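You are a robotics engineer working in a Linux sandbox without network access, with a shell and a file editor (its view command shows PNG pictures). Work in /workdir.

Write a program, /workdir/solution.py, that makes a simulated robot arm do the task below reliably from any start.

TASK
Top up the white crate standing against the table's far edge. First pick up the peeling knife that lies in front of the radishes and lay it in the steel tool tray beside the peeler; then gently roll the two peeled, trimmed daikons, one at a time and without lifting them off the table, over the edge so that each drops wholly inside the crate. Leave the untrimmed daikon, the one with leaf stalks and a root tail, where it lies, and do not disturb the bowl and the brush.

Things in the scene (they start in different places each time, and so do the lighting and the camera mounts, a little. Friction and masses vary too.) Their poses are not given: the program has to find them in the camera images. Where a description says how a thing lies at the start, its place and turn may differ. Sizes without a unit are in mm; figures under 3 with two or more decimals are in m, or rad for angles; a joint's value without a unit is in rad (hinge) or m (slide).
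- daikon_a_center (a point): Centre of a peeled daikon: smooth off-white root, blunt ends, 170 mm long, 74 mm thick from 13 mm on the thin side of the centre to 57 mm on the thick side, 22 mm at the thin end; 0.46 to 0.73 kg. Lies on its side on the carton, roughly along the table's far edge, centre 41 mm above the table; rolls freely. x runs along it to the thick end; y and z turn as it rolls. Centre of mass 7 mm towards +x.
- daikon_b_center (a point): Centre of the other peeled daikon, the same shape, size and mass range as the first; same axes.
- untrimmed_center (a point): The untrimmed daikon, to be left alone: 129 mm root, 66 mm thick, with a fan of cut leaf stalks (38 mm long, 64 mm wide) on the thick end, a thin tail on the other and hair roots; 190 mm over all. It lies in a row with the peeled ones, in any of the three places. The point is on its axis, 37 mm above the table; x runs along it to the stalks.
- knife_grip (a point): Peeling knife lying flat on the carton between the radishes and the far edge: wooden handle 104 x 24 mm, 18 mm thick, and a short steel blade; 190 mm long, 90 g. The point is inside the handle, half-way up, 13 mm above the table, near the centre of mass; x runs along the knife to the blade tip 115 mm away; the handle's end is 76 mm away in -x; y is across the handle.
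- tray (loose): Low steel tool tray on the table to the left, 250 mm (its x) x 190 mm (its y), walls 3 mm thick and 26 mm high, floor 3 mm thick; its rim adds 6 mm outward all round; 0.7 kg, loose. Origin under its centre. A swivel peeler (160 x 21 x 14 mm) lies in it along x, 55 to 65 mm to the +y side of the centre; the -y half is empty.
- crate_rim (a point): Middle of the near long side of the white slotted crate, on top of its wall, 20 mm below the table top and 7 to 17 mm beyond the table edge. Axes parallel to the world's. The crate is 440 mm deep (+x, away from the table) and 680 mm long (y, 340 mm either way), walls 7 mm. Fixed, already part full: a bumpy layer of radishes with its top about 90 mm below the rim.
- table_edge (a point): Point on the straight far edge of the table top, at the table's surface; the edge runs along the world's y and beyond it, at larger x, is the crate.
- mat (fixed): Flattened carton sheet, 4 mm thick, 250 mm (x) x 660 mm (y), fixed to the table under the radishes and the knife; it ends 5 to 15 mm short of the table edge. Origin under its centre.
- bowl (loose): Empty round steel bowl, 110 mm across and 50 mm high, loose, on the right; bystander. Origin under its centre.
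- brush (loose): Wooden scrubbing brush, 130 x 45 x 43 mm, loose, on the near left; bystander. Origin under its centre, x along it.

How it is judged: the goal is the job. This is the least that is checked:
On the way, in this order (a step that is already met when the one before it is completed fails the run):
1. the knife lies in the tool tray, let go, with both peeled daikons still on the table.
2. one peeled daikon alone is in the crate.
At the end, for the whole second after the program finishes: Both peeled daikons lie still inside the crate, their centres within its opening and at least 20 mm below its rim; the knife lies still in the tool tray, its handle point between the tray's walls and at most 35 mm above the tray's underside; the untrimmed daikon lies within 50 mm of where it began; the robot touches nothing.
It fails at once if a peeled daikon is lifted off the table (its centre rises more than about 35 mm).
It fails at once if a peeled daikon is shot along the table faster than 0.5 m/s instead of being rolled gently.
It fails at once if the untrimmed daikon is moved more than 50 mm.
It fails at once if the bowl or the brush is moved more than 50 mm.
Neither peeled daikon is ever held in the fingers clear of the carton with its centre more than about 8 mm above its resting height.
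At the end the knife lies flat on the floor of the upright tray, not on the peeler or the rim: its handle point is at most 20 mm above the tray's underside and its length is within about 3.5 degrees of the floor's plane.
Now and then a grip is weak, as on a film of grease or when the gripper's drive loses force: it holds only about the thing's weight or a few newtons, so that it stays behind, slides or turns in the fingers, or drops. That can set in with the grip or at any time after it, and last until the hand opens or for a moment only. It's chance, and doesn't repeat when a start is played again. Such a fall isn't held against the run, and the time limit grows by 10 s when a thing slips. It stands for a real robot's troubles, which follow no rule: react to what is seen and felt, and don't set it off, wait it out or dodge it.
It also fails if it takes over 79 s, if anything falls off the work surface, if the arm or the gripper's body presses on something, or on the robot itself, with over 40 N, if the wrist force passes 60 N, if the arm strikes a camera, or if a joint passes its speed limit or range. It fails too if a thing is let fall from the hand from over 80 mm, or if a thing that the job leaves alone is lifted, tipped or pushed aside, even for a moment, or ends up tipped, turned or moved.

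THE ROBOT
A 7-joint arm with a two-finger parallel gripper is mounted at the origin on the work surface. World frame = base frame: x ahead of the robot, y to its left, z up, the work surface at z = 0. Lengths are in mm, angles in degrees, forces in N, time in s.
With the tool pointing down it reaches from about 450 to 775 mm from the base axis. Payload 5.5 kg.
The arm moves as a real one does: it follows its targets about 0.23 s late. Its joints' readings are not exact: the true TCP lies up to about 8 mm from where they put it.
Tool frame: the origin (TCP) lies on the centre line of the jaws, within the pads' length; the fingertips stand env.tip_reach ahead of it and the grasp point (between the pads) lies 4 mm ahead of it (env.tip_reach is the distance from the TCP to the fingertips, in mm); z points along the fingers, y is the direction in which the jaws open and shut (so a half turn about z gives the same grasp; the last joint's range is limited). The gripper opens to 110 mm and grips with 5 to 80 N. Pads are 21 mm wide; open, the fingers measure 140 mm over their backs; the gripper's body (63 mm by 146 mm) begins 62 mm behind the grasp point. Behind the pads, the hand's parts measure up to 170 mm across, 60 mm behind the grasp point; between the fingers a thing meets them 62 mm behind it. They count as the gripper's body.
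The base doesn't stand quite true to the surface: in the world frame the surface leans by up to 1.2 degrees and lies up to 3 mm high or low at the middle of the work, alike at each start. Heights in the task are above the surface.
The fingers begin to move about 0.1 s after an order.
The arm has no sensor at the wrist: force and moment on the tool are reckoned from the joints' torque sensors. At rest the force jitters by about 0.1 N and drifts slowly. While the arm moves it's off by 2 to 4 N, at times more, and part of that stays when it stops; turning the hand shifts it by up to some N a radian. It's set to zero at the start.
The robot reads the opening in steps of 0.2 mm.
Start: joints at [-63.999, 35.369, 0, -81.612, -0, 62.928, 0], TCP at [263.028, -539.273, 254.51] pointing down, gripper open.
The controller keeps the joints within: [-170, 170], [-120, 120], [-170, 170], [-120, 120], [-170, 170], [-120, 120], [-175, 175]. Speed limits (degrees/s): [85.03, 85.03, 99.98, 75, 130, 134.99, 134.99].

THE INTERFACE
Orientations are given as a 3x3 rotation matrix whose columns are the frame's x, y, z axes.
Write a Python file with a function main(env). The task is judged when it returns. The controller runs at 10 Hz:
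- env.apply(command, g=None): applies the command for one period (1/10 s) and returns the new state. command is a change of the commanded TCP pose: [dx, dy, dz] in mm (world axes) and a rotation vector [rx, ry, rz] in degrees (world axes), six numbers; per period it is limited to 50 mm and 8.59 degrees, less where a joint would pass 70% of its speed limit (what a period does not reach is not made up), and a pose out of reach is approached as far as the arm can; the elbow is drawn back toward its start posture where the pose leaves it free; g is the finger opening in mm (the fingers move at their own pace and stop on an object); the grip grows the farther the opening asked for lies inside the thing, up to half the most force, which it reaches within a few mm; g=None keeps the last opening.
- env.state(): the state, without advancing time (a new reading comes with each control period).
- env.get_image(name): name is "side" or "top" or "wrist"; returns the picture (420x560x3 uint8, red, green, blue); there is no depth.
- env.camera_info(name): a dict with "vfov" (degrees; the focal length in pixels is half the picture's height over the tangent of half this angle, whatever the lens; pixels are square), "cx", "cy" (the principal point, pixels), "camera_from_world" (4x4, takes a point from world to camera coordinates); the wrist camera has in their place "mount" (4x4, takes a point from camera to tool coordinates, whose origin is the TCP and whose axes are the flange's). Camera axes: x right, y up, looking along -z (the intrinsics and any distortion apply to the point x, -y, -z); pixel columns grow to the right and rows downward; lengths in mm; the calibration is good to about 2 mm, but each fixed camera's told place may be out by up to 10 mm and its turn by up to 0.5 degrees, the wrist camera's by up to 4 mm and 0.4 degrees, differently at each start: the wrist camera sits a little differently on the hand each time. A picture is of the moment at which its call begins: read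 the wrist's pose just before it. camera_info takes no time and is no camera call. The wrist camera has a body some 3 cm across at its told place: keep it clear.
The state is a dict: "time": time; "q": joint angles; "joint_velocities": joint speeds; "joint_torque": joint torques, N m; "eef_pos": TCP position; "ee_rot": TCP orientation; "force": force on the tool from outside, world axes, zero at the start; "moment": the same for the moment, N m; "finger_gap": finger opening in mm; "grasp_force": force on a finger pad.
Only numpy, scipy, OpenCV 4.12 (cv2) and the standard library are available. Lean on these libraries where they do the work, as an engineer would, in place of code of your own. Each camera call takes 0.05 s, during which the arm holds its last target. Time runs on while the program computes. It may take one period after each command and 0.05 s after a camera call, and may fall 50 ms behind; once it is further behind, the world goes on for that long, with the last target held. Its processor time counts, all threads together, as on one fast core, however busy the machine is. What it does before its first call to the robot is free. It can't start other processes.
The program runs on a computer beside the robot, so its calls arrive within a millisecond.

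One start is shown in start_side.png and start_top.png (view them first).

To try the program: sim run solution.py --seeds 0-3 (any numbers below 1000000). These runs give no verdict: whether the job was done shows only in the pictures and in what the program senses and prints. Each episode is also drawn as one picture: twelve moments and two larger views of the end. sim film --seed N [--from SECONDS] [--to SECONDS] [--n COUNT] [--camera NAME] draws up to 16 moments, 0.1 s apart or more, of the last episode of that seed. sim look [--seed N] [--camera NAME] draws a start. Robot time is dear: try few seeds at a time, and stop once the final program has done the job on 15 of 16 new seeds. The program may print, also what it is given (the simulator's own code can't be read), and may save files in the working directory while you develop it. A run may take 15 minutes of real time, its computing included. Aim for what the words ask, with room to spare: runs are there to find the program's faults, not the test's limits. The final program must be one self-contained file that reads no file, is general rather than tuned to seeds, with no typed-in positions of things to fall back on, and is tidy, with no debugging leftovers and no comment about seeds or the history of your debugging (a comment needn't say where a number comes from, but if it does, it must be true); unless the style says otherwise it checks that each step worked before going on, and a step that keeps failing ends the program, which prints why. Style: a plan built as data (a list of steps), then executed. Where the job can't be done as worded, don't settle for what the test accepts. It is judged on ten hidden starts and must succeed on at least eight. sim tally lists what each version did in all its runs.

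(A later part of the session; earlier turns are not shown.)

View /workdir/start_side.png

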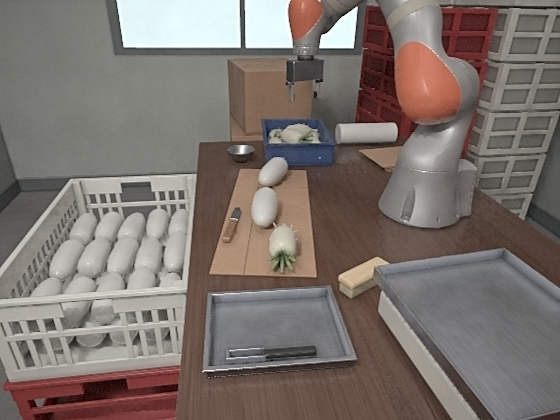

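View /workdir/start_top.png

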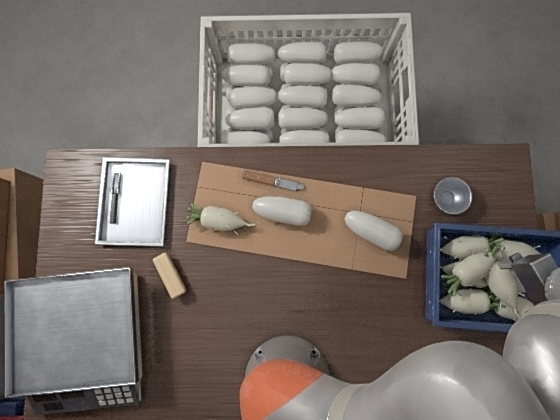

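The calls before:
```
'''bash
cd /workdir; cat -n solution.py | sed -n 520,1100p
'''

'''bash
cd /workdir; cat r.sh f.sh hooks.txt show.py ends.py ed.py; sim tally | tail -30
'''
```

```text
   520	            * Rotation.from_euler("yz", (180, pose[3]), degrees=True))
   521	
   522	
   523	def main_joints(poses):
   524	    """Joints 1, 2, 4 and 7 for hand poses, near enough to pace a move by."""
   525	    radius = np.maximum(np.hypot(poses[:, 0], poses[:, 1]), MIN_WRIST_RADIUS)
   526	    height = poses[:, 2] + WRIST_TO_TIP - SHOULDER_Z
   527	    cosine = (radius ** 2 + height ** 2 - UPPER_ARM ** 2 - FOREARM ** 2) / (2 * UPPER_ARM * FOREARM)
   528	    elbow = np.arccos(np.clip(cosine, -1, 1))
   529	    shoulder = np.arctan2(radius, height) - np.arctan2(FOREARM * np.sin(elbow), UPPER_ARM + FOREARM * np.cos(elbow))
   530	    return np.c_[bearing(poses), np.degrees(shoulder), np.degrees(elbow), bearing(poses) - poses[:, 3]]
   531	
   532	
   533	class Arm:
   534	    """Moves the fingertips through poses (x, y, height above the table, yaw) and takes wrist pictures.
   535	
   536	    At yaw 0 the jaws open along y and the wrist camera is on the far side of the hand.
   537	    """
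   538	
   539	    def __init__(self, env):
   540	        self.env, self.state = env, env.state()
   541	        self.info = env.camera_info("wrist")
   542	        self.mount = np.array(self.info["mount"])
   543	        self.tint = 0.0
   544	        self.table = np.array(BASE_LEAN)
   545	        self.adopt_reading()
   546	        self.pose = np.r_[self.tip(), self.yaw()]
   547	
   548	    def adopt_reading(self):
   549	        self.target, self.frame = np.array(self.state["eef_pos"]), Rotation.from_matrix(self.state["ee_rot"])
   550	
   551	    def table_z(self, point):
   552	        return self.table @ (point[0], point[1], 1)
   553	
   554	    def tip(self):
   555	        tip = self.state["eef_pos"] + self.env.tip_reach * self.state["ee_rot"][:, 2]
   556	        return tip - (0, 0, self.table_z(tip))
   557	
   558	    def yaw(self):
   559	        return bearing(-self.state["ee_rot"][:, 0])
   560	
   561	    def raise_table(self, by):
   562	        self.table[2] += by
   563	        self.pose[2] -= by
   564	
   565	    def step(self, pose, gap=None):
   566	        frame = tool_frame(pose)
   567	        target = pose[:3] + (0, 0, self.table_z(pose)) - frame.apply((0, 0, self.env.tip_reach))
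   568	        self.state = self.env.apply(np.r_[target - self.target, (frame * self.frame.inv()).as_rotvec(degrees=True)], gap)
   569	        self.pose, self.target, self.frame = np.array(pose, float), target, frame
   570	
   571	    def wait(self, periods, gap=None):
   572	        for _ in range(periods):
   573	            self.step(self.pose, gap)
   574	
   575	    def trajectory(self, waypoints, speed, turn_speed=MAX_TURN_SPEED):
   576	        """One pose per period along straight legs, as fast as the speed and the joints allow."""
   577	        corners = np.vstack([self.pose, waypoints])
   578	        poses = np.vstack([np.linspace(a, b, 20) for a, b in zip(corners, corners[1:])])
   579	        moves = np.diff(poses, axis=0)
   580	        times = np.r_[0, np.cumsum(np.max([np.linalg.norm(moves[:, :3], axis=1) / speed, abs(moves[:, 3]) / turn_speed,
   581	                                           (abs(np.diff(main_joints(poses), axis=0)) / JOINT_SPEEDS).max(axis=1)], axis=0))]
   582	        ticks = np.linspace(0, times[-1], int(np.ceil(times[-1] / PERIOD)) + 1)[1:]
   583	        return np.stack([np.interp(ticks, times, column) for column in poses.T], axis=1)
   584	
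   585	    def guard(self, rise=12):
   586	        """Stop and back off upward if the hand presses hard on something."""
   587	        if np.linalg.norm(self.state["force"]) > FORCE_LIMIT:
   588	            self.step(np.r_[self.tip() + (0, 0, rise), self.pose[3]])
   589	            self.wait(3)
   590	            raise Failure("the hand met something unexpected")
   591	
   592	    def move(self, *waypoints, speed=400, gap=None, watch=None):
   593	        for pose in self.trajectory(waypoints, speed):
   594	            self.step(pose, gap)
   595	            self.guard()
   596	            if watch:
   597	                watch()
   598	
   599	    def settle(self, within):
   600	        """Wait for the arm to catch up, and make up any motion that the controller cut short."""
   601	        for _ in range(20):
   602	            behind = np.linalg.norm(self.state["eef_pos"] - self.target)
   603	            resting = abs(self.state["joint_velocities"]).max() < 0.4
   604	            if behind < within or (resting and behind < 1.2):
   605	                return
   606	            if resting and behind > 1.2 and np.linalg.norm(self.state["force"]) < 8:
   607	                self.adopt_reading()
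   608	            self.wait(1)
   609	            self.guard()
   610	        raise Failure("the arm does not reach its pose")
   611	
   612	    def at_height(self, z):
   613	        return np.r_[self.pose[:2], z, self.pose[3]]
   614	
   615	    def travel(self, *waypoints, gap=None):
   616	        """Rise clear of the radishes, then go through the waypoints."""
   617	        if self.pose[2] < CLEAR_Z:
   618	            self.move(self.at_height(CLEAR_Z + 20), speed=250)
   619	            self.settle(30)
   620	        self.move(*waypoints, gap=gap)
   621	
   622	    def descend(self, z, speed):
   623	        self.settle(2)
   624	        self.move(self.at_height(z), speed=speed)
   625	        self.settle(1.5)
   626	
   627	    def touch(self, force, *legs):
   628	        """Creep down along legs (lowest height, speed) until something is pressed on; the height then, or None."""
   629	        self.settle(0.5)
   630	        unloaded = self.state["force"][2]
   631	        for lowest, speed in legs:
   632	            for pose in self.trajectory([self.at_height(lowest)], speed):
   633	                self.step(pose)
   634	                if self.state["force"][2] - unloaded > force:
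   635	                    height = self.tip()[2]
   636	                    self.step(self.at_height(height + 3))
   637	                    return height
   638	        return None
   639	
   640	    def grip(self, gap, least):
   641	        """Close slowly from this opening until the pads press on something, or down to the least opening."""
   642	        while self.state["grasp_force"] < 20 and gap > least:
   643	            gap -= 4
   644	            self.wait(1, gap)
   645	        self.wait(1)
   646	
   647	    def nearest_yaw(self, spots, headings):
   648	        """Yaws for gripping across things at these spots, the same way round throughout, with the least turning."""
   649	        options = [headings + half_turn for half_turn in range(-540, 541, 180)]
   650	        options = [yaws for yaws in options if (abs(yaws - bearing(spots)) < MAX_WRIST_TURN).all()]
   651	        if not options:
   652	            raise Failure("the wrist cannot turn far enough")
   653	        return min(options, key=lambda yaws: abs(yaws[0] - self.pose[3]) + abs(yaws[-1]))
   654	
   655	    def picture(self):
   656	        """The wrist camera's picture, with the matrix that projects tool coordinates into it."""
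   657	        self.state = self.env.state()
   658	        image = self.env.get_image("wrist")
   659	        return image, projection(image, self.info, np.linalg.inv(self.mount))
   660	
   661	    def calibrate_camera(self):
   662	        """Over the carton, measure the camera's tint, and its place from where the dark stripe of the shut pads ends."""
   663	        image, matrix = self.picture()
   664	        self.tint = measure_tint(image)
   665	        corner = np.array([-PAD_WIDTH / 2, 0, self.env.tip_reach])
   666	        column, row = expected = project(matrix, [corner])[0]
   667	        column, row, reach = int(column), int(row), 18
   668	        grey = np.log(image.mean(axis=2) + 4)
   669	        stripe = uniform_filter1d(grey[row + reach:row + 2 * reach].mean(axis=0), 17)
   670	        found_column = column - reach + stripe[column - reach:column + reach].argmin()
   671	        fall = np.diff(grey[row - reach:row + reach, found_column - 5:found_column + 6].mean(axis=1))
   672	        found = np.array([found_column, row - reach + uniform_filter1d(fall, 2).argmin()])
   673	        mm_per_pixel = (matrix @ np.r_[corner, 1])[2] / np.linalg.norm(np.cross(matrix[0, :3], matrix[2, :3]))
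   674	        self.mount[:3, 3] -= self.mount[:3, :2] @ ((found - expected) * (1, -1) * mm_per_pixel)
   675	
   676	    def view(self):
   677	        """A wrist picture in table coordinates, with the hand's own parts marked as unseen."""
   678	        image, matrix = self.picture()
   679	        view = View(image, matrix, self.tint)
   680	        inner = self.state["finger_gap"] / 2
   681	        for side in (-1, 1):
   682	            finger = product((-PAD_WIDTH / 2, PAD_WIDTH / 2), (side * inner, side * (inner + FINGER_THICKNESS)),
   683	                             (self.env.tip_reach - FINGER_LENGTH, self.env.tip_reach))
   684	            view = view.without(np.array(list(finger)), margin=6)
   685	        view.seen[int(0.81 * len(image)):] = 0
   686	        tool, table = np.eye(4), np.eye(4)
   687	        tool[:3, :3], tool[:3, 3] = self.state["ee_rot"], self.state["eef_pos"]
   688	        table[2, [0, 1, 3]] = self.table
   689	        view.matrix = matrix @ np.linalg.inv(tool) @ table
   690	        return view
   691	
   692	
   693	# ---------------------------------------------------------------- the steps
   694	
   695	class Job:
   696	    """The steps of the plan. Each checks its own result and raises Failure if it is wrong."""
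   697	
   698	    def __init__(self, env):
   699	        self.env, self.arm = env, Arm(env)
   700	        self.home = self.arm.pose.copy()
   701	        self.scene = self.overview = self.daikon = None
   702	        self.knife_touched = self.knife_laid = False
   703	        self.knife_along = self.knife_turn = 0   # where the handle is gripped; its heading less the hand's yaw
   704	
   705	    def top_view(self):
   706	        info, image = self.env.camera_info("top"), self.env.get_image("top")
   707	        return View(image, projection(image, info, info["camera_from_world"]), measure_tint(image))
   708	
   709	    def survey(self):
   710	        self.overview = self.top_view()
   711	        self.scene = Scene(self.overview)
   712	
   713	    def look_from(self, spot, z, yaw):
   714	        self.arm.travel(np.r_[spot[:2], z, yaw], gap=WIDE_OPEN)
   715	        self.arm.settle(5)
   716	        return self.arm.view().without(beyond(self.scene.edge, spot[1], 450))
   717	
   718	    def over_carton(self):
   719	        """A waypoint between home and the work, high enough to clear what stands near home."""
   720	        return np.r_[self.scene.edge - 200, self.scene.crate - 200, self.home[2], self.home[3] / 2]
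   721	
   722	    # The knife.
   723	
   724	    def knife_yaw(self):
   725	        knife = self.scene.poses["knife"]
   726	        return self.arm.nearest_yaw(knife[None, :2], knife[2:])[0]
   727	
   728	    def calibrate_wrist_camera(self):
   729	        self.arm.move(self.over_carton(), np.r_[self.scene.poses["knife"][:2], LOOK_Z, self.knife_yaw()], gap=0)
   730	        self.arm.settle(2)
   731	        self.arm.calibrate_camera()
   732	        self.arm.wait(4, WIDE_OPEN)
   733	
   734	    def locate_knife(self, z, reach, turn):
   735	        """Look for the knife about its last known pose. In the steel tray only the handle stands out."""
   736	        knife = self.scene.poses["knife"]
   737	        view, grid = self.look_from(knife, z, self.knife_yaw()), Grid.around(knife, reach, 4)
   738	        turns = np.arange(-turn, turn + 1, 8)
   739	        in_tray, pose = grid.fill(TRAY, self.scene.poses["tray"]), None
   740	        if in_tray.any():
   741	            pose = HANDLE_IN_TRAY_LOOK.find(view, grid, knife[2] + turns[abs(turns) < 90], in_tray)
   742	        if pose is None:
   743	            pose = KNIFE_LOOK.find(view, grid, knife[2] + turns)
   744	        if pose is None:
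   745	            raise Failure("the knife is not in sight")
   746	        self.scene.update("knife", pose)
   747	
   748	    def holds_knife(self):
   749	        return HANDLE_THICKNESS - 4 < self.arm.state["finger_gap"] < HANDLE_WIDTH + 7
   750	
   751	    def check_knife_held(self):
   752	        if not self.holds_knife():
   753	            self.scene.poses["knife"] = np.r_[self.arm.tip()[:2], self.arm.yaw() + self.knife_turn]
   754	            raise Failure("the knife is not in the fingers")
   755	
   756	    def feel_handle(self, spot, yaw, propped):
   757	        """The height of the handle's top, by touch with the shut fingers. The first touch also gauges the table."""
   758	        arm = self.arm
   759	        arm.move(np.r_[spot, CLEAR_Z, yaw], gap=0)
   760	        arm.descend(HANDLE_TOP_Z + (34 if propped else 5), 150)
   761	        top = arm.touch(2, (HANDLE_TOP_Z - 10, TOUCH_SPEED * (2 if propped else 1)))
   762	        if top is None:
   763	            raise Failure("the knife's handle was not felt")
   764	        if not self.knife_touched:
   765	            arm.raise_table(top - HANDLE_TOP_Z)
   766	            top, self.knife_touched = HANDLE_TOP_Z, True
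   767	        return top
   768	
   769	    def pick_knife(self):
   770	        """Lift the knife by its handle, unless a slip has already left it flat on the tray's floor."""
   771	        arm, scene = self.arm, self.scene
   772	        if self.holds_knife():
   773	            arm.wait(2, 0)
   774	            self.lift_knife()
   775	            return
   776	        if self.knife_touched:
   777	            self.locate_knife(SEARCH_Z, 180, 176)
   778	        self.locate_knife(LOOK_Z, 32, 16)
   779	        knife, yaw = scene.poses["knife"], self.knife_yaw()
   780	        self.knife_along, gap, shift = plan_knife_grip(scene)
   781	        self.knife_turn = knife[2] - yaw
   782	        footprint = np.vstack([KNIFE_DISCS, finger_discs(self.knife_along, gap)])
   783	        propped = self.knife_touched and scene.clearance("knife")(footprint, knife) < 2
   784	        top = self.feel_handle(place((self.knife_along, 0), knife)[0], yaw, propped)
   785	        self.knife_laid = top < HANDLE_TOP_Z + 1.5 and lies_in_tray(knife, scene.poses["tray"], -7)
   786	        if self.knife_laid:
   787	            return
   788	        arm.wait(2)
   789	        arm.wait(3, gap)
   790	        stopped = arm.touch(3, (top - 3.5, 6), (top - KNIFE_GRIP_DEPTH, 6 if propped else 30))
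   791	        if stopped is not None and stopped > top - 5:
   792	            raise Failure("a finger did not pass the handle")
   793	        arm.grip(gap, 10)
   794	        arm.wait(2, 0)
   795	        self.check_knife_held()
   796	        if shift.any():
   797	            arm.move(arm.pose + (0, 0, 0.5, 0), arm.pose + (*shift, 0.5, 0), speed=50, watch=self.check_knife_held)
   798	            arm.settle(2)
   799	        self.lift_knife()
   800	
   801	    def lift_knife(self):
   802	        self.arm.move(self.arm.at_height(CARRY_Z), speed=120, watch=self.check_knife_held)
   803	        self.arm.settle(5)
   804	        self.check_knife_held()
   805	
   806	    def lay_knife(self):
   807	        if self.knife_laid:
   808	            return
   809	        arm, scene = self.arm, self.scene
   810	        tray = scene.poses["tray"]
   811	        heading = tray[2] + self.knife_turn
   812	        knife = np.r_[place((0, KNIFE_IN_TRAY_Y), tray)[0] - KNIFE[:, 0].mean() * unit(heading), heading]
   813	        arm.move(np.r_[place((self.knife_along, 0), knife)[0], CARRY_Z, tray[2]], speed=250, watch=self.check_knife_held)
   814	        arm.settle(2)
   815	        self.check_knife_held()
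   816	        scene.poses["knife"] = knife
   817	
   818	        # A light grip and a slow descent let a knife that has turned in the fingers right itself on the floor.
   819	        gap = arm.state["finger_gap"]
   820	        resting = TRAY_FLOOR_Z + (HANDLE_WIDTH + HANDLE_THICKNESS - gap) - KNIFE_GRIP_DEPTH
   821	        arm.wait(1, gap - 0.1)
   822	        if arm.touch(7, (resting + 6, 35), (resting - 3, 4)) is not None:
   823	            arm.move(arm.pose - (0, 0, 2.5, 0))
   824	        arm.wait(4, 44)
   825	        self.locate_knife(LOOK_Z, 80, 80)
   826	        if not lies_in_tray(scene.poses["knife"], tray, 3):
   827	            raise Failure("the knife does not lie on the tray's free floor")
   828	
   829	    # The daikons.
   830	
   831	    def locate_daikon(self, view, grid, turn):
   832	        """Update the daikon's pose from a view; False if it is not there."""
   833	        scene = self.scene
   834	        allowed = grid.points()[..., 0] < scene.edge + 15
   835	        for name in {"untrimmed", *scene.daikons()} - {self.daikon}:
   836	            allowed &= ~grid.fill(DAIKON, scene.poses[name], 20)
   837	        headings = scene.poses[self.daikon][2] + np.add.outer((0, 180), np.arange(-turn, turn + 1, 10)).ravel()
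   838	        pose = DAIKON_LOOK.find(view, grid, headings, allowed)
   839	        if pose is not None:
   840	            scene.update(self.daikon, pose)
   841	        return pose is not None
   842	
   843	    def inspect_daikon(self, yaw):
   844	        daikon = self.scene.poses[self.daikon]
   845	        view = self.look_from(daikon, LOOK_Z, yaw)
   846	        if not self.locate_daikon(view, Grid.around(daikon, 60, 5), 30):
   847	            raise Failure("the daikon is not where it was")
   848	
   849	    def choose_daikon(self):
   850	        """Take next the daikon that leaves the least to do, preferring the nearer."""
   851	        def effort(order):
   852	            return order_cost(self.scene, order) + np.linalg.norm(self.scene.poses[order[0]][:2] - self.arm.pose[:2]) / 3
   853	
   854	        names = self.scene.daikons()
   855	        self.daikon = min(permutations(names), key=effort)[0] if len(names) > 1 else names[0]
   856	
   857	    def swivel_poses(self):
   858	        """A swivel and the hand's yaws along it. Where nothing else will do, the daikons may drop closer together."""
   859	        while (swivel := plan_swivel(self.scene, self.daikon)) is None:
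   860	            if self.scene.spacing <= 0:
   861	                raise Failure("there is no room to turn the daikon")
   862	            self.scene.spacing -= 35
   863	        spots = place((swivel.along, 0), swivel.path)[:, 0]
   864	        return swivel, self.arm.nearest_yaw(spots, swivel.path[:, 2])
   865	
   866	    def held_area(self):
   867	        """How much of the held daikon the wrist camera sees, in mm^2; it changes if the daikon slips."""
   868	        view = self.arm.view()
   869	        hand = np.r_[self.arm.tip()[:2], self.arm.yaw()]
   870	        grid = Grid.around(hand, 110, 1)
   871	        pale = (view.colour("pale", grid, DAIKON_Z) > 0.3) & grid.fill(box(15, 105, 42), hand)
   872	        return cv2.connectedComponentsWithStats(pale.astype(np.uint8))[2][1:, cv2.CC_STAT_AREA].max(initial=0)
   873	
   874	    def swivel(self, plan, yaws):
   875	        """Take the daikon lightly between the pads and shift it along the path, its weight left on the carton."""
   876	        arm = self.arm
   877	        entry = np.r_[place((plan.along, 0), plan.path[0])[0], CLEAR_Z, yaws[0]]
   878	        arm.move(entry, gap=plan.gap)
   879	        arm.descend(SWIVEL_Z, 160)
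   880	        arm.wait(1)
   881	        unloaded = arm.state["force"][2]
   882	        arm.grip(plan.gap, 58)
   883	        if not 62 < arm.state["finger_gap"] < 79:
   884	            arm.wait(3, plan.gap)
   885	            raise Failure("the daikon is not between the fingers")
   886	        gap = arm.state["finger_gap"]
   887	        arm.wait(2, gap)
   888	
   889	        path = np.vstack([np.linspace(a, b, 8)[1:] for a, b in zip(plan.path, plan.path[1:])])
   890	        turn = yaws[0] - plan.path[0, 2]
   891	        waypoints = np.c_[place((plan.along, 0), path)[:, 0], np.full(len(path), SWIVEL_Z), path[:, 2] + turn]
   892	        poses = arm.trajectory(waypoints, SWIVEL_SPEED, turn_speed=50)
   893	        area, give = self.held_area(), 0   # `give` trims the height to keep the daikon pressing lightly on the carton
   894	        try:
   895	            for count, pose in enumerate([*poses, poses[-1], poses[-1], poses[-1]]):
   896	                give = np.clip(give + 0.02 * (arm.state["force"][2] - unloaded - 2), -5, 3)
   897	                gap += np.clip(0.008 * (arm.state["grasp_force"] - SWIVEL_GRIP), -0.2, 0.2)
   898	                arm.step(pose + (0, 0, give, 0), gap)
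   899	                arm.guard(rise=1)
   900	                if count % 4 == 3 and abs(self.held_area() - area) > 300:
   901	                    raise Failure("the daikon slipped in the fingers")
   902	        finally:
   903	            heading = arm.pose[3] - turn
   904	            self.scene.poses[self.daikon] = np.r_[arm.pose[:2] - plan.along * unit(heading), wrap(heading)]
   905	            arm.wait(3, plan.gap)
   906	
   907	    def line_up_daikon(self):
   908	        """Leave the daikon facing a clear lane into the crate, and the hand above it."""
   909	        scene = self.scene
   910	        if can_roll(scene, self.daikon, 0.2):
   911	            self.inspect_daikon(stroke_start(scene.poses[self.daikon])[2])
   912	            if can_roll(scene, self.daikon, 0.4):
   913	                return
   914	        self.inspect_daikon(self.swivel_poses()[1][0])
   915	        self.swivel(*self.swivel_poses())
   916	        self.inspect_daikon(stroke_start(scene.poses[self.daikon])[2])
   917	        if not can_roll(scene, self.daikon, 0.85):
   918	            raise Failure("the daikon does not face a clear lane")
   919	
   920	    def stroke(self):
   921	        """Roll the daikon on with one forward and upward stroke of both fingers against its flank."""
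   922	        arm = self.arm
   923	        x, y, heading = stroke_start(self.scene.poses[self.daikon])
   924	        forward = np.r_[unit(heading), 0, 0]
   925	        arm.move((x, y, CLEAR_Z, heading), gap=STROKE_GAP)
   926	        arm.descend(STROKE_LOW_Z, 200)
   927	        rise = STROKE_HIGH_Z - STROKE_LOW_Z
   928	        flank = arm.pose + (STROKE_BEHIND - 3) * forward
   929	        arm.move(flank, flank + 0.95 * rise * forward + (0, 0, rise, 0), speed=STROKE_SPEED)
   930	
   931	    def follow_daikon(self, start, heading):
   932	        """Look along the lane, up to the edge, for where the daikon has come to rest; False if it has left the table."""
   933	        scene, spot, latest = self.scene, start, start
   934	        while True:
   935	            spot = spot + min(90, scene.edge - 45 - spot[0]) * unit(heading)
   936	            while self.locate_daikon(self.look_from(spot, LOOK_Z, heading), Grid.around(spot, 110, 5), 50):
   937	                last, latest = latest, scene.poses[self.daikon][:2]
   938	                if np.linalg.norm(latest - last) < ROCKING:
   939	                    return True
   940	                self.arm.wait(2)
   941	            if spot[0] > scene.edge - 60:
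   942	                return False
   943	
   944	    def roll_daikon(self):
   945	        for _ in range(9):
   946	            start = self.scene.poses[self.daikon]
   947	            self.stroke()
   948	            if not self.follow_daikon(start[:2], stroke_start(start)[2]):
   949	                return
   950	            at_edge = self.scene.poses[self.daikon][0] > self.scene.edge - 25
   951	            if not at_edge and not can_roll(self.scene, self.daikon, 1):
   952	                raise Failure("the daikon veered out of its lane")
   953	        raise Failure("the daikon does not go over the edge")
   954	
   955	    def confirm_landing(self):
   956	        """From home, where the arm casts the same shadows as before, see that the crate has gained the daikon."""
   957	        self.arm.travel(self.over_carton(), self.home)
   958	        self.arm.settle(2)
   959	        area, landing = self.watch_crate()
   960	        if area < 2000:
   961	            raise Failure("nothing new shows in the crate")
   962	        self.scene = self.scene.without(self.daikon, landing)
   963	
   964	    def watch_crate(self):
   965	        before, self.overview = self.overview, self.top_view()
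   966	        return crate_change(before, self.overview, *((self.scene.edge, self.scene.crate) - self.scene.shift))
   967	
   968	    def await_stillness(self):
   969	        quiet = 0
   970	        while quiet < 6 and self.arm.state["time"] < LAST_SECOND:
   971	            self.arm.wait(3)
   972	            quiet = quiet + 1 if self.watch_crate()[0] < 60 else 0
   973	
   974	    def leave_home(self):
   975	        self.arm.move(self.over_carton())
   976	
   977	    def confirm_untrimmed(self):
   978	        known = self.scene.poses["untrimmed"] - np.r_[self.scene.shift, 0]
   979	        pose = UNTRIMMED_LOOK.find(self.overview, Grid.around(known, 60, 5), [known[2]])
   980	        if pose is None or np.linalg.norm(pose[:2] - known[:2]) > 8 or abs(wrap(pose[2] - known[2])) > 7:
   981	            raise Failure("it has moved")
   982	
   983	
   984	# ---------------------------------------------------------------- the plan
   985	
   986	# After a failure the plan goes `back` so many steps; a step may fail `tries` times.
   987	Step = namedtuple("Step", "name action back tries", defaults=(0, 3))
   988	
   989	
   990	def daikon_steps(which):
   991	    return [
   992	        Step(f"choose the {which} daikon", Job.choose_daikon),
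   993	        Step(f"line up the {which} daikon", Job.line_up_daikon, tries=4),
   994	        Step(f"roll the {which} daikon over the edge", Job.roll_daikon, back=1),
   995	        Step(f"see the {which} daikon in the crate", Job.confirm_landing, back=1, tries=2),
   996	    ]
   997	
   998	
   999	PLAN = [
  1000	    Step("survey the table", Job.survey),
  1001	    Step("calibrate the wrist camera", Job.calibrate_wrist_camera),
  1002	    Step("pick up the knife", Job.pick_knife, tries=4),
  1003	    Step("lay the knife in the tray", Job.lay_knife, back=1),
  1004	    *daikon_steps("first"),
  1005	    Step("return to the carton", Job.leave_home),
  1006	    *daikon_steps("second"),
  1007	    Step("let the daikons come to rest", Job.await_stillness),
  1008	    Step("confirm that the untrimmed daikon lies where it lay", Job.confirm_untrimmed, tries=1),
  1009	]
  1010	
  1011	
  1012	def main(env):
  1013	    job, failures, index = Job(env), Counter(), 0
  1014	    while index < len(PLAN):
  1015	        step = PLAN[index]
  1016	        try:
  1017	            step.action(job)
  1018	            index += 1
  1019	        except Failure as failure:
  1020	            failures[step.name] += 1
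  1021	            print(f"Could not {step.name}: {failure}.")
  1022	            if failures[step.name] >= step.tries:
  1023	                print("Giving up on that step; stopping.")
  1024	                return
  1025	            index -= step.back
  1026	    print("Done: the knife is in the tray and both peeled daikons went into the crate.")
```

```text
cat solution.py hooks.txt | sed "s/^    INJECT/    ${2:-pass}/" > dbg.py; sim run dbg.py --seeds $1 | sed 's/np.float64//g; s/np.int32//g; s/array//g'
grep -v -e 'locate_' -e 'stroke' -e survey -e calib -e return -e choose -e ' see the' -e 'let the' -e printed -e '[0-9] confirm' -e '[0-9] line up' -e '[0-9] lay'

import pickle, os
np.set_printoptions(precision=1,suppress=True,linewidth=200)
_main=main
def main(env):
    T=lambda: round(env.state()['time'],1)
    LOG=[];PICS=[];cur=['']; J=[]
    def wrapm(cls,name,show=None):
        f=getattr(cls,name)
        def g(self,*a,**k):
            t=T(); old=cur[0]; cur[0]=name; n=len(LOG)
            try:
                r=f(self,*a,**k)
                if show: print(f'  {t}-{T()} {name}',show(self,a,r,LOG[n:]))
                return r
            finally: cur[0]=old
        setattr(cls,name,g)
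    os_=Arm.step
    def step(self,pose,gap=None):
        os_(self,pose,gap); s=self.state; LOG.append((s['time'],cur[0],np.array(pose),self.tip(),s['force'],s['finger_gap'],s['grasp_force'],s['q']))
    Arm.step=step
    of=Pattern.find
    om=Pattern.match; last=[0]
    def match(self,*a):
        r=om(self,*a); last[0]=r[0][0]; return r
    Pattern.match=match
    ov=View.__init__
    def vi(self,image,matrix,tint): ov(self,image,matrix,tint); self.image=image
    View.__init__=vi
    def find(self,view,*a):
        r=of(self,view,*a); kind=[k for k,v in globals().items() if v is self][0]
        kind[0]=='U' and print('  untrimmed',r); PICS.append((T(),kind,view.image,view.matrix,r,last[0],self.z)); return r
    Pattern.find=find
    F=lambda L: np.array([l[4] for l in L])
    wrapm(Arm,'touch',lambda s,a,r,L:(r and round(r,1)))
    wrapm(Job,'locate_knife',lambda s,a,r,L:(s.scene.poses['knife'],round(last[0],2)))
    wrapm(Job,'locate_daikon',lambda s,a,r,L:(r and s.scene.poses[s.daikon],round(last[0],2),'drop',round(drop_spot(s.scene,s.scene.poses[s.daikon]))))
    AR=[]; oa=Job.held_area
    def ha(self): AR.append(oa(self)); return AR[-1]
    Job.held_area=ha
    def sw(s,a,r,L):
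        m=(a[0].along,a[0].gap,a[0].path.round().tolist(),'Fz',F(L)[:,2].min().round(),F(L)[:,2].max().round(),'area',min(AR),max(AR)); AR.clear(); return m
    wrapm(Job,'swivel',sw)
    wrapm(Job,'stroke',lambda s,a,r,L:('Fmax',np.linalg.norm(F(L),axis=1).max().round(1)))
    for i,st in enumerate(PLAN):
        def act(job,st=st):
            J[:]=[job]; t=T()
            try: st.action(job)
            finally: print(f'{t}-{T()} {st.name}', (f'edge {job.scene.edge:.0f} crate {job.scene.crate:.0f} shift {job.scene.shift}' if 'pick' in st.name else ''))
            if 'roll' in st.name or 'lay' in st.name: dump()
        PLAN[i]=st._replace(action=act)
    def dump(): pass
    ofl=crate_change
    def fl(b,a,e,c):
        r=ofl(b,a,e,c); r[0] and print('  landing',round(r[0]),r[1]); PICS.append((T(),'L',a.image,a.matrix,None,0,(b.image,e,c))); return r
    globals()['crate_change']=fl
    tag=int(abs(env.camera_info('top')['camera_from_world'][1,3]*1000))%100000; print('tag',tag)
    INJECT
    try: _main(env)
    finally: pickle.dump((LOG,PICS),open(f'data/run_{tag}.pkl','wb'))

def inject(cond):
    o=Arm.step; n=[0]
    def step(self,pose,gap=None):
        if n[0]==0 and 20<self.state['finger_gap']<26 and self.state['grasp_force']>30 and cond(self.tip()): n[0]=1; print('INJECT',self.state['time'],self.tip())
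        if 0<n[0]<6: gap=27 if n[0]<4 else 0; n[0]+=1
        o(self,pose,gap)
    Arm.step=step
from solution import *
import pickle,sys
out=[]
for tag in sys.argv[1:]:
  LOG,PICS=pickle.load(open(f'data/run_{tag}.pkl','rb'))
  for t,kind,im,M,r,sc,z in PICS:
    if t<1.2: continue
    o=np.ascontiguousarray(im[...,::-1])
    if r is not None:
        q=place({'H':KNIFE,'K':KNIFE,'D':DAIKON,'U':UNTRIMMED}[kind[0]],r); cv2.polylines(o,[np.int32(project(M,np.c_[q,np.full(len(q),z)])+.5)],True,(255,255,0))
    cv2.putText(o,f'{tag} {t} {sc:.2f}',(5,410),0,.8,(0,255,255),2); out.append(cv2.resize(o,(420,315),interpolation=cv2.INTER_AREA))
while len(out)%5: out.append(out[0]*0)
cv2.imwrite('m.png',np.vstack([np.hstack(out[k:k+5]) for k in range(0,len(out),5)]))
import cv2,numpy as np,re,sys
fs=re.findall(r'picture: (\S+)',open('last.txt').read()); out=[]
for f in fs:
    im=cv2.imread(f); a=im[675:1125,600:1200].copy(); b=cv2.resize(im[450:675,900:1200],(600,450))
    cv2.putText(a,f.split('_')[-1][:-4],(5,30),0,1,(0,255,255),2); out.append(np.hstack([a[:330],b[120:]]))
while len(out)%2: out.append(out[0]*0)
cv2.imwrite('m.png',np.vstack([np.hstack(out[k:k+2]) for k in range(0,len(out),2)]))
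s=open('/workdir/solution.py').read()
def rep(a,b):
    global s
    assert s.count(a)==1,(s.count(a),a)
    s=s.replace(a,b)
def between(a,b,new):
    global s
    assert s.count(a)==1,(s.count(a),a)
    i=s.index(a); j=s.index(b,i); s=s[:i]+new+s[j:]
def save(): open('/workdir/solution.py','w').write(s)
versions 1-3: 3 runs
version 4, lean.py: 3 runs, on seeds 7-9; peak wrist force 0 N, highest fall 0 mm, largest shift of a thing to be left alone 0 mm
version 5, lean.py: 4 runs, on seeds 7-10; peak wrist force 98 N, highest fall 0 mm, largest shift of a thing to be left alone 5 mm
version 6, dbg.py: 1 runs, on seeds 7; peak wrist force 30 N, highest fall 76 mm, largest shift of a thing to be left alone 0 mm
version 7, dbg.py: 2 runs, on seeds 10,12; peak wrist force 9 N, highest fall 70 mm, largest shift of a thing to be left alone 0 mm
version 8, dbg.py: 1 runs, on seeds 14; peak wrist force 42 N, highest fall 58 mm, largest shift of a thing to be left alone 69 mm
version 9, dbg.py: 1 runs, on seeds 16; peak wrist force 15 N, highest fall 72 mm, largest shift of a thing to be left alone 0 mm
version 10, dbg.py: 1 runs, on seeds 14; peak wrist force 12 N, highest fall 64 mm, largest shift of a thing to be left alone 0 mm
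version 11, dbg.py: 1 runs, on seeds 18; peak wrist force 12 N, highest fall 76 mm, largest shift of a thing to be left alone 0 mm
version 12, dbg.py: 4 runs, on seeds 0-3; peak wrist force 62 N, highest fall 74 mm, largest shift of a thing to be left alone 0 mm
version 13, dbg.py: 4 runs, on seeds 0-1,49,54; peak wrist force 16 N, highest fall 79 mm, largest shift of a thing to be left alone 0 mm
version 14, solution.py: 6 runs, on seeds 1000-1005; peak wrist force 18 N, highest fall 73 mm, largest shift of a thing to be left alone 0 mm
version 15, solution.py as it stands: 6 runs, on seeds 1003,1005,2000-2003; peak wrist force 27 N, highest fall 79 mm, largest shift of a thing to be left alone 0 mm
```

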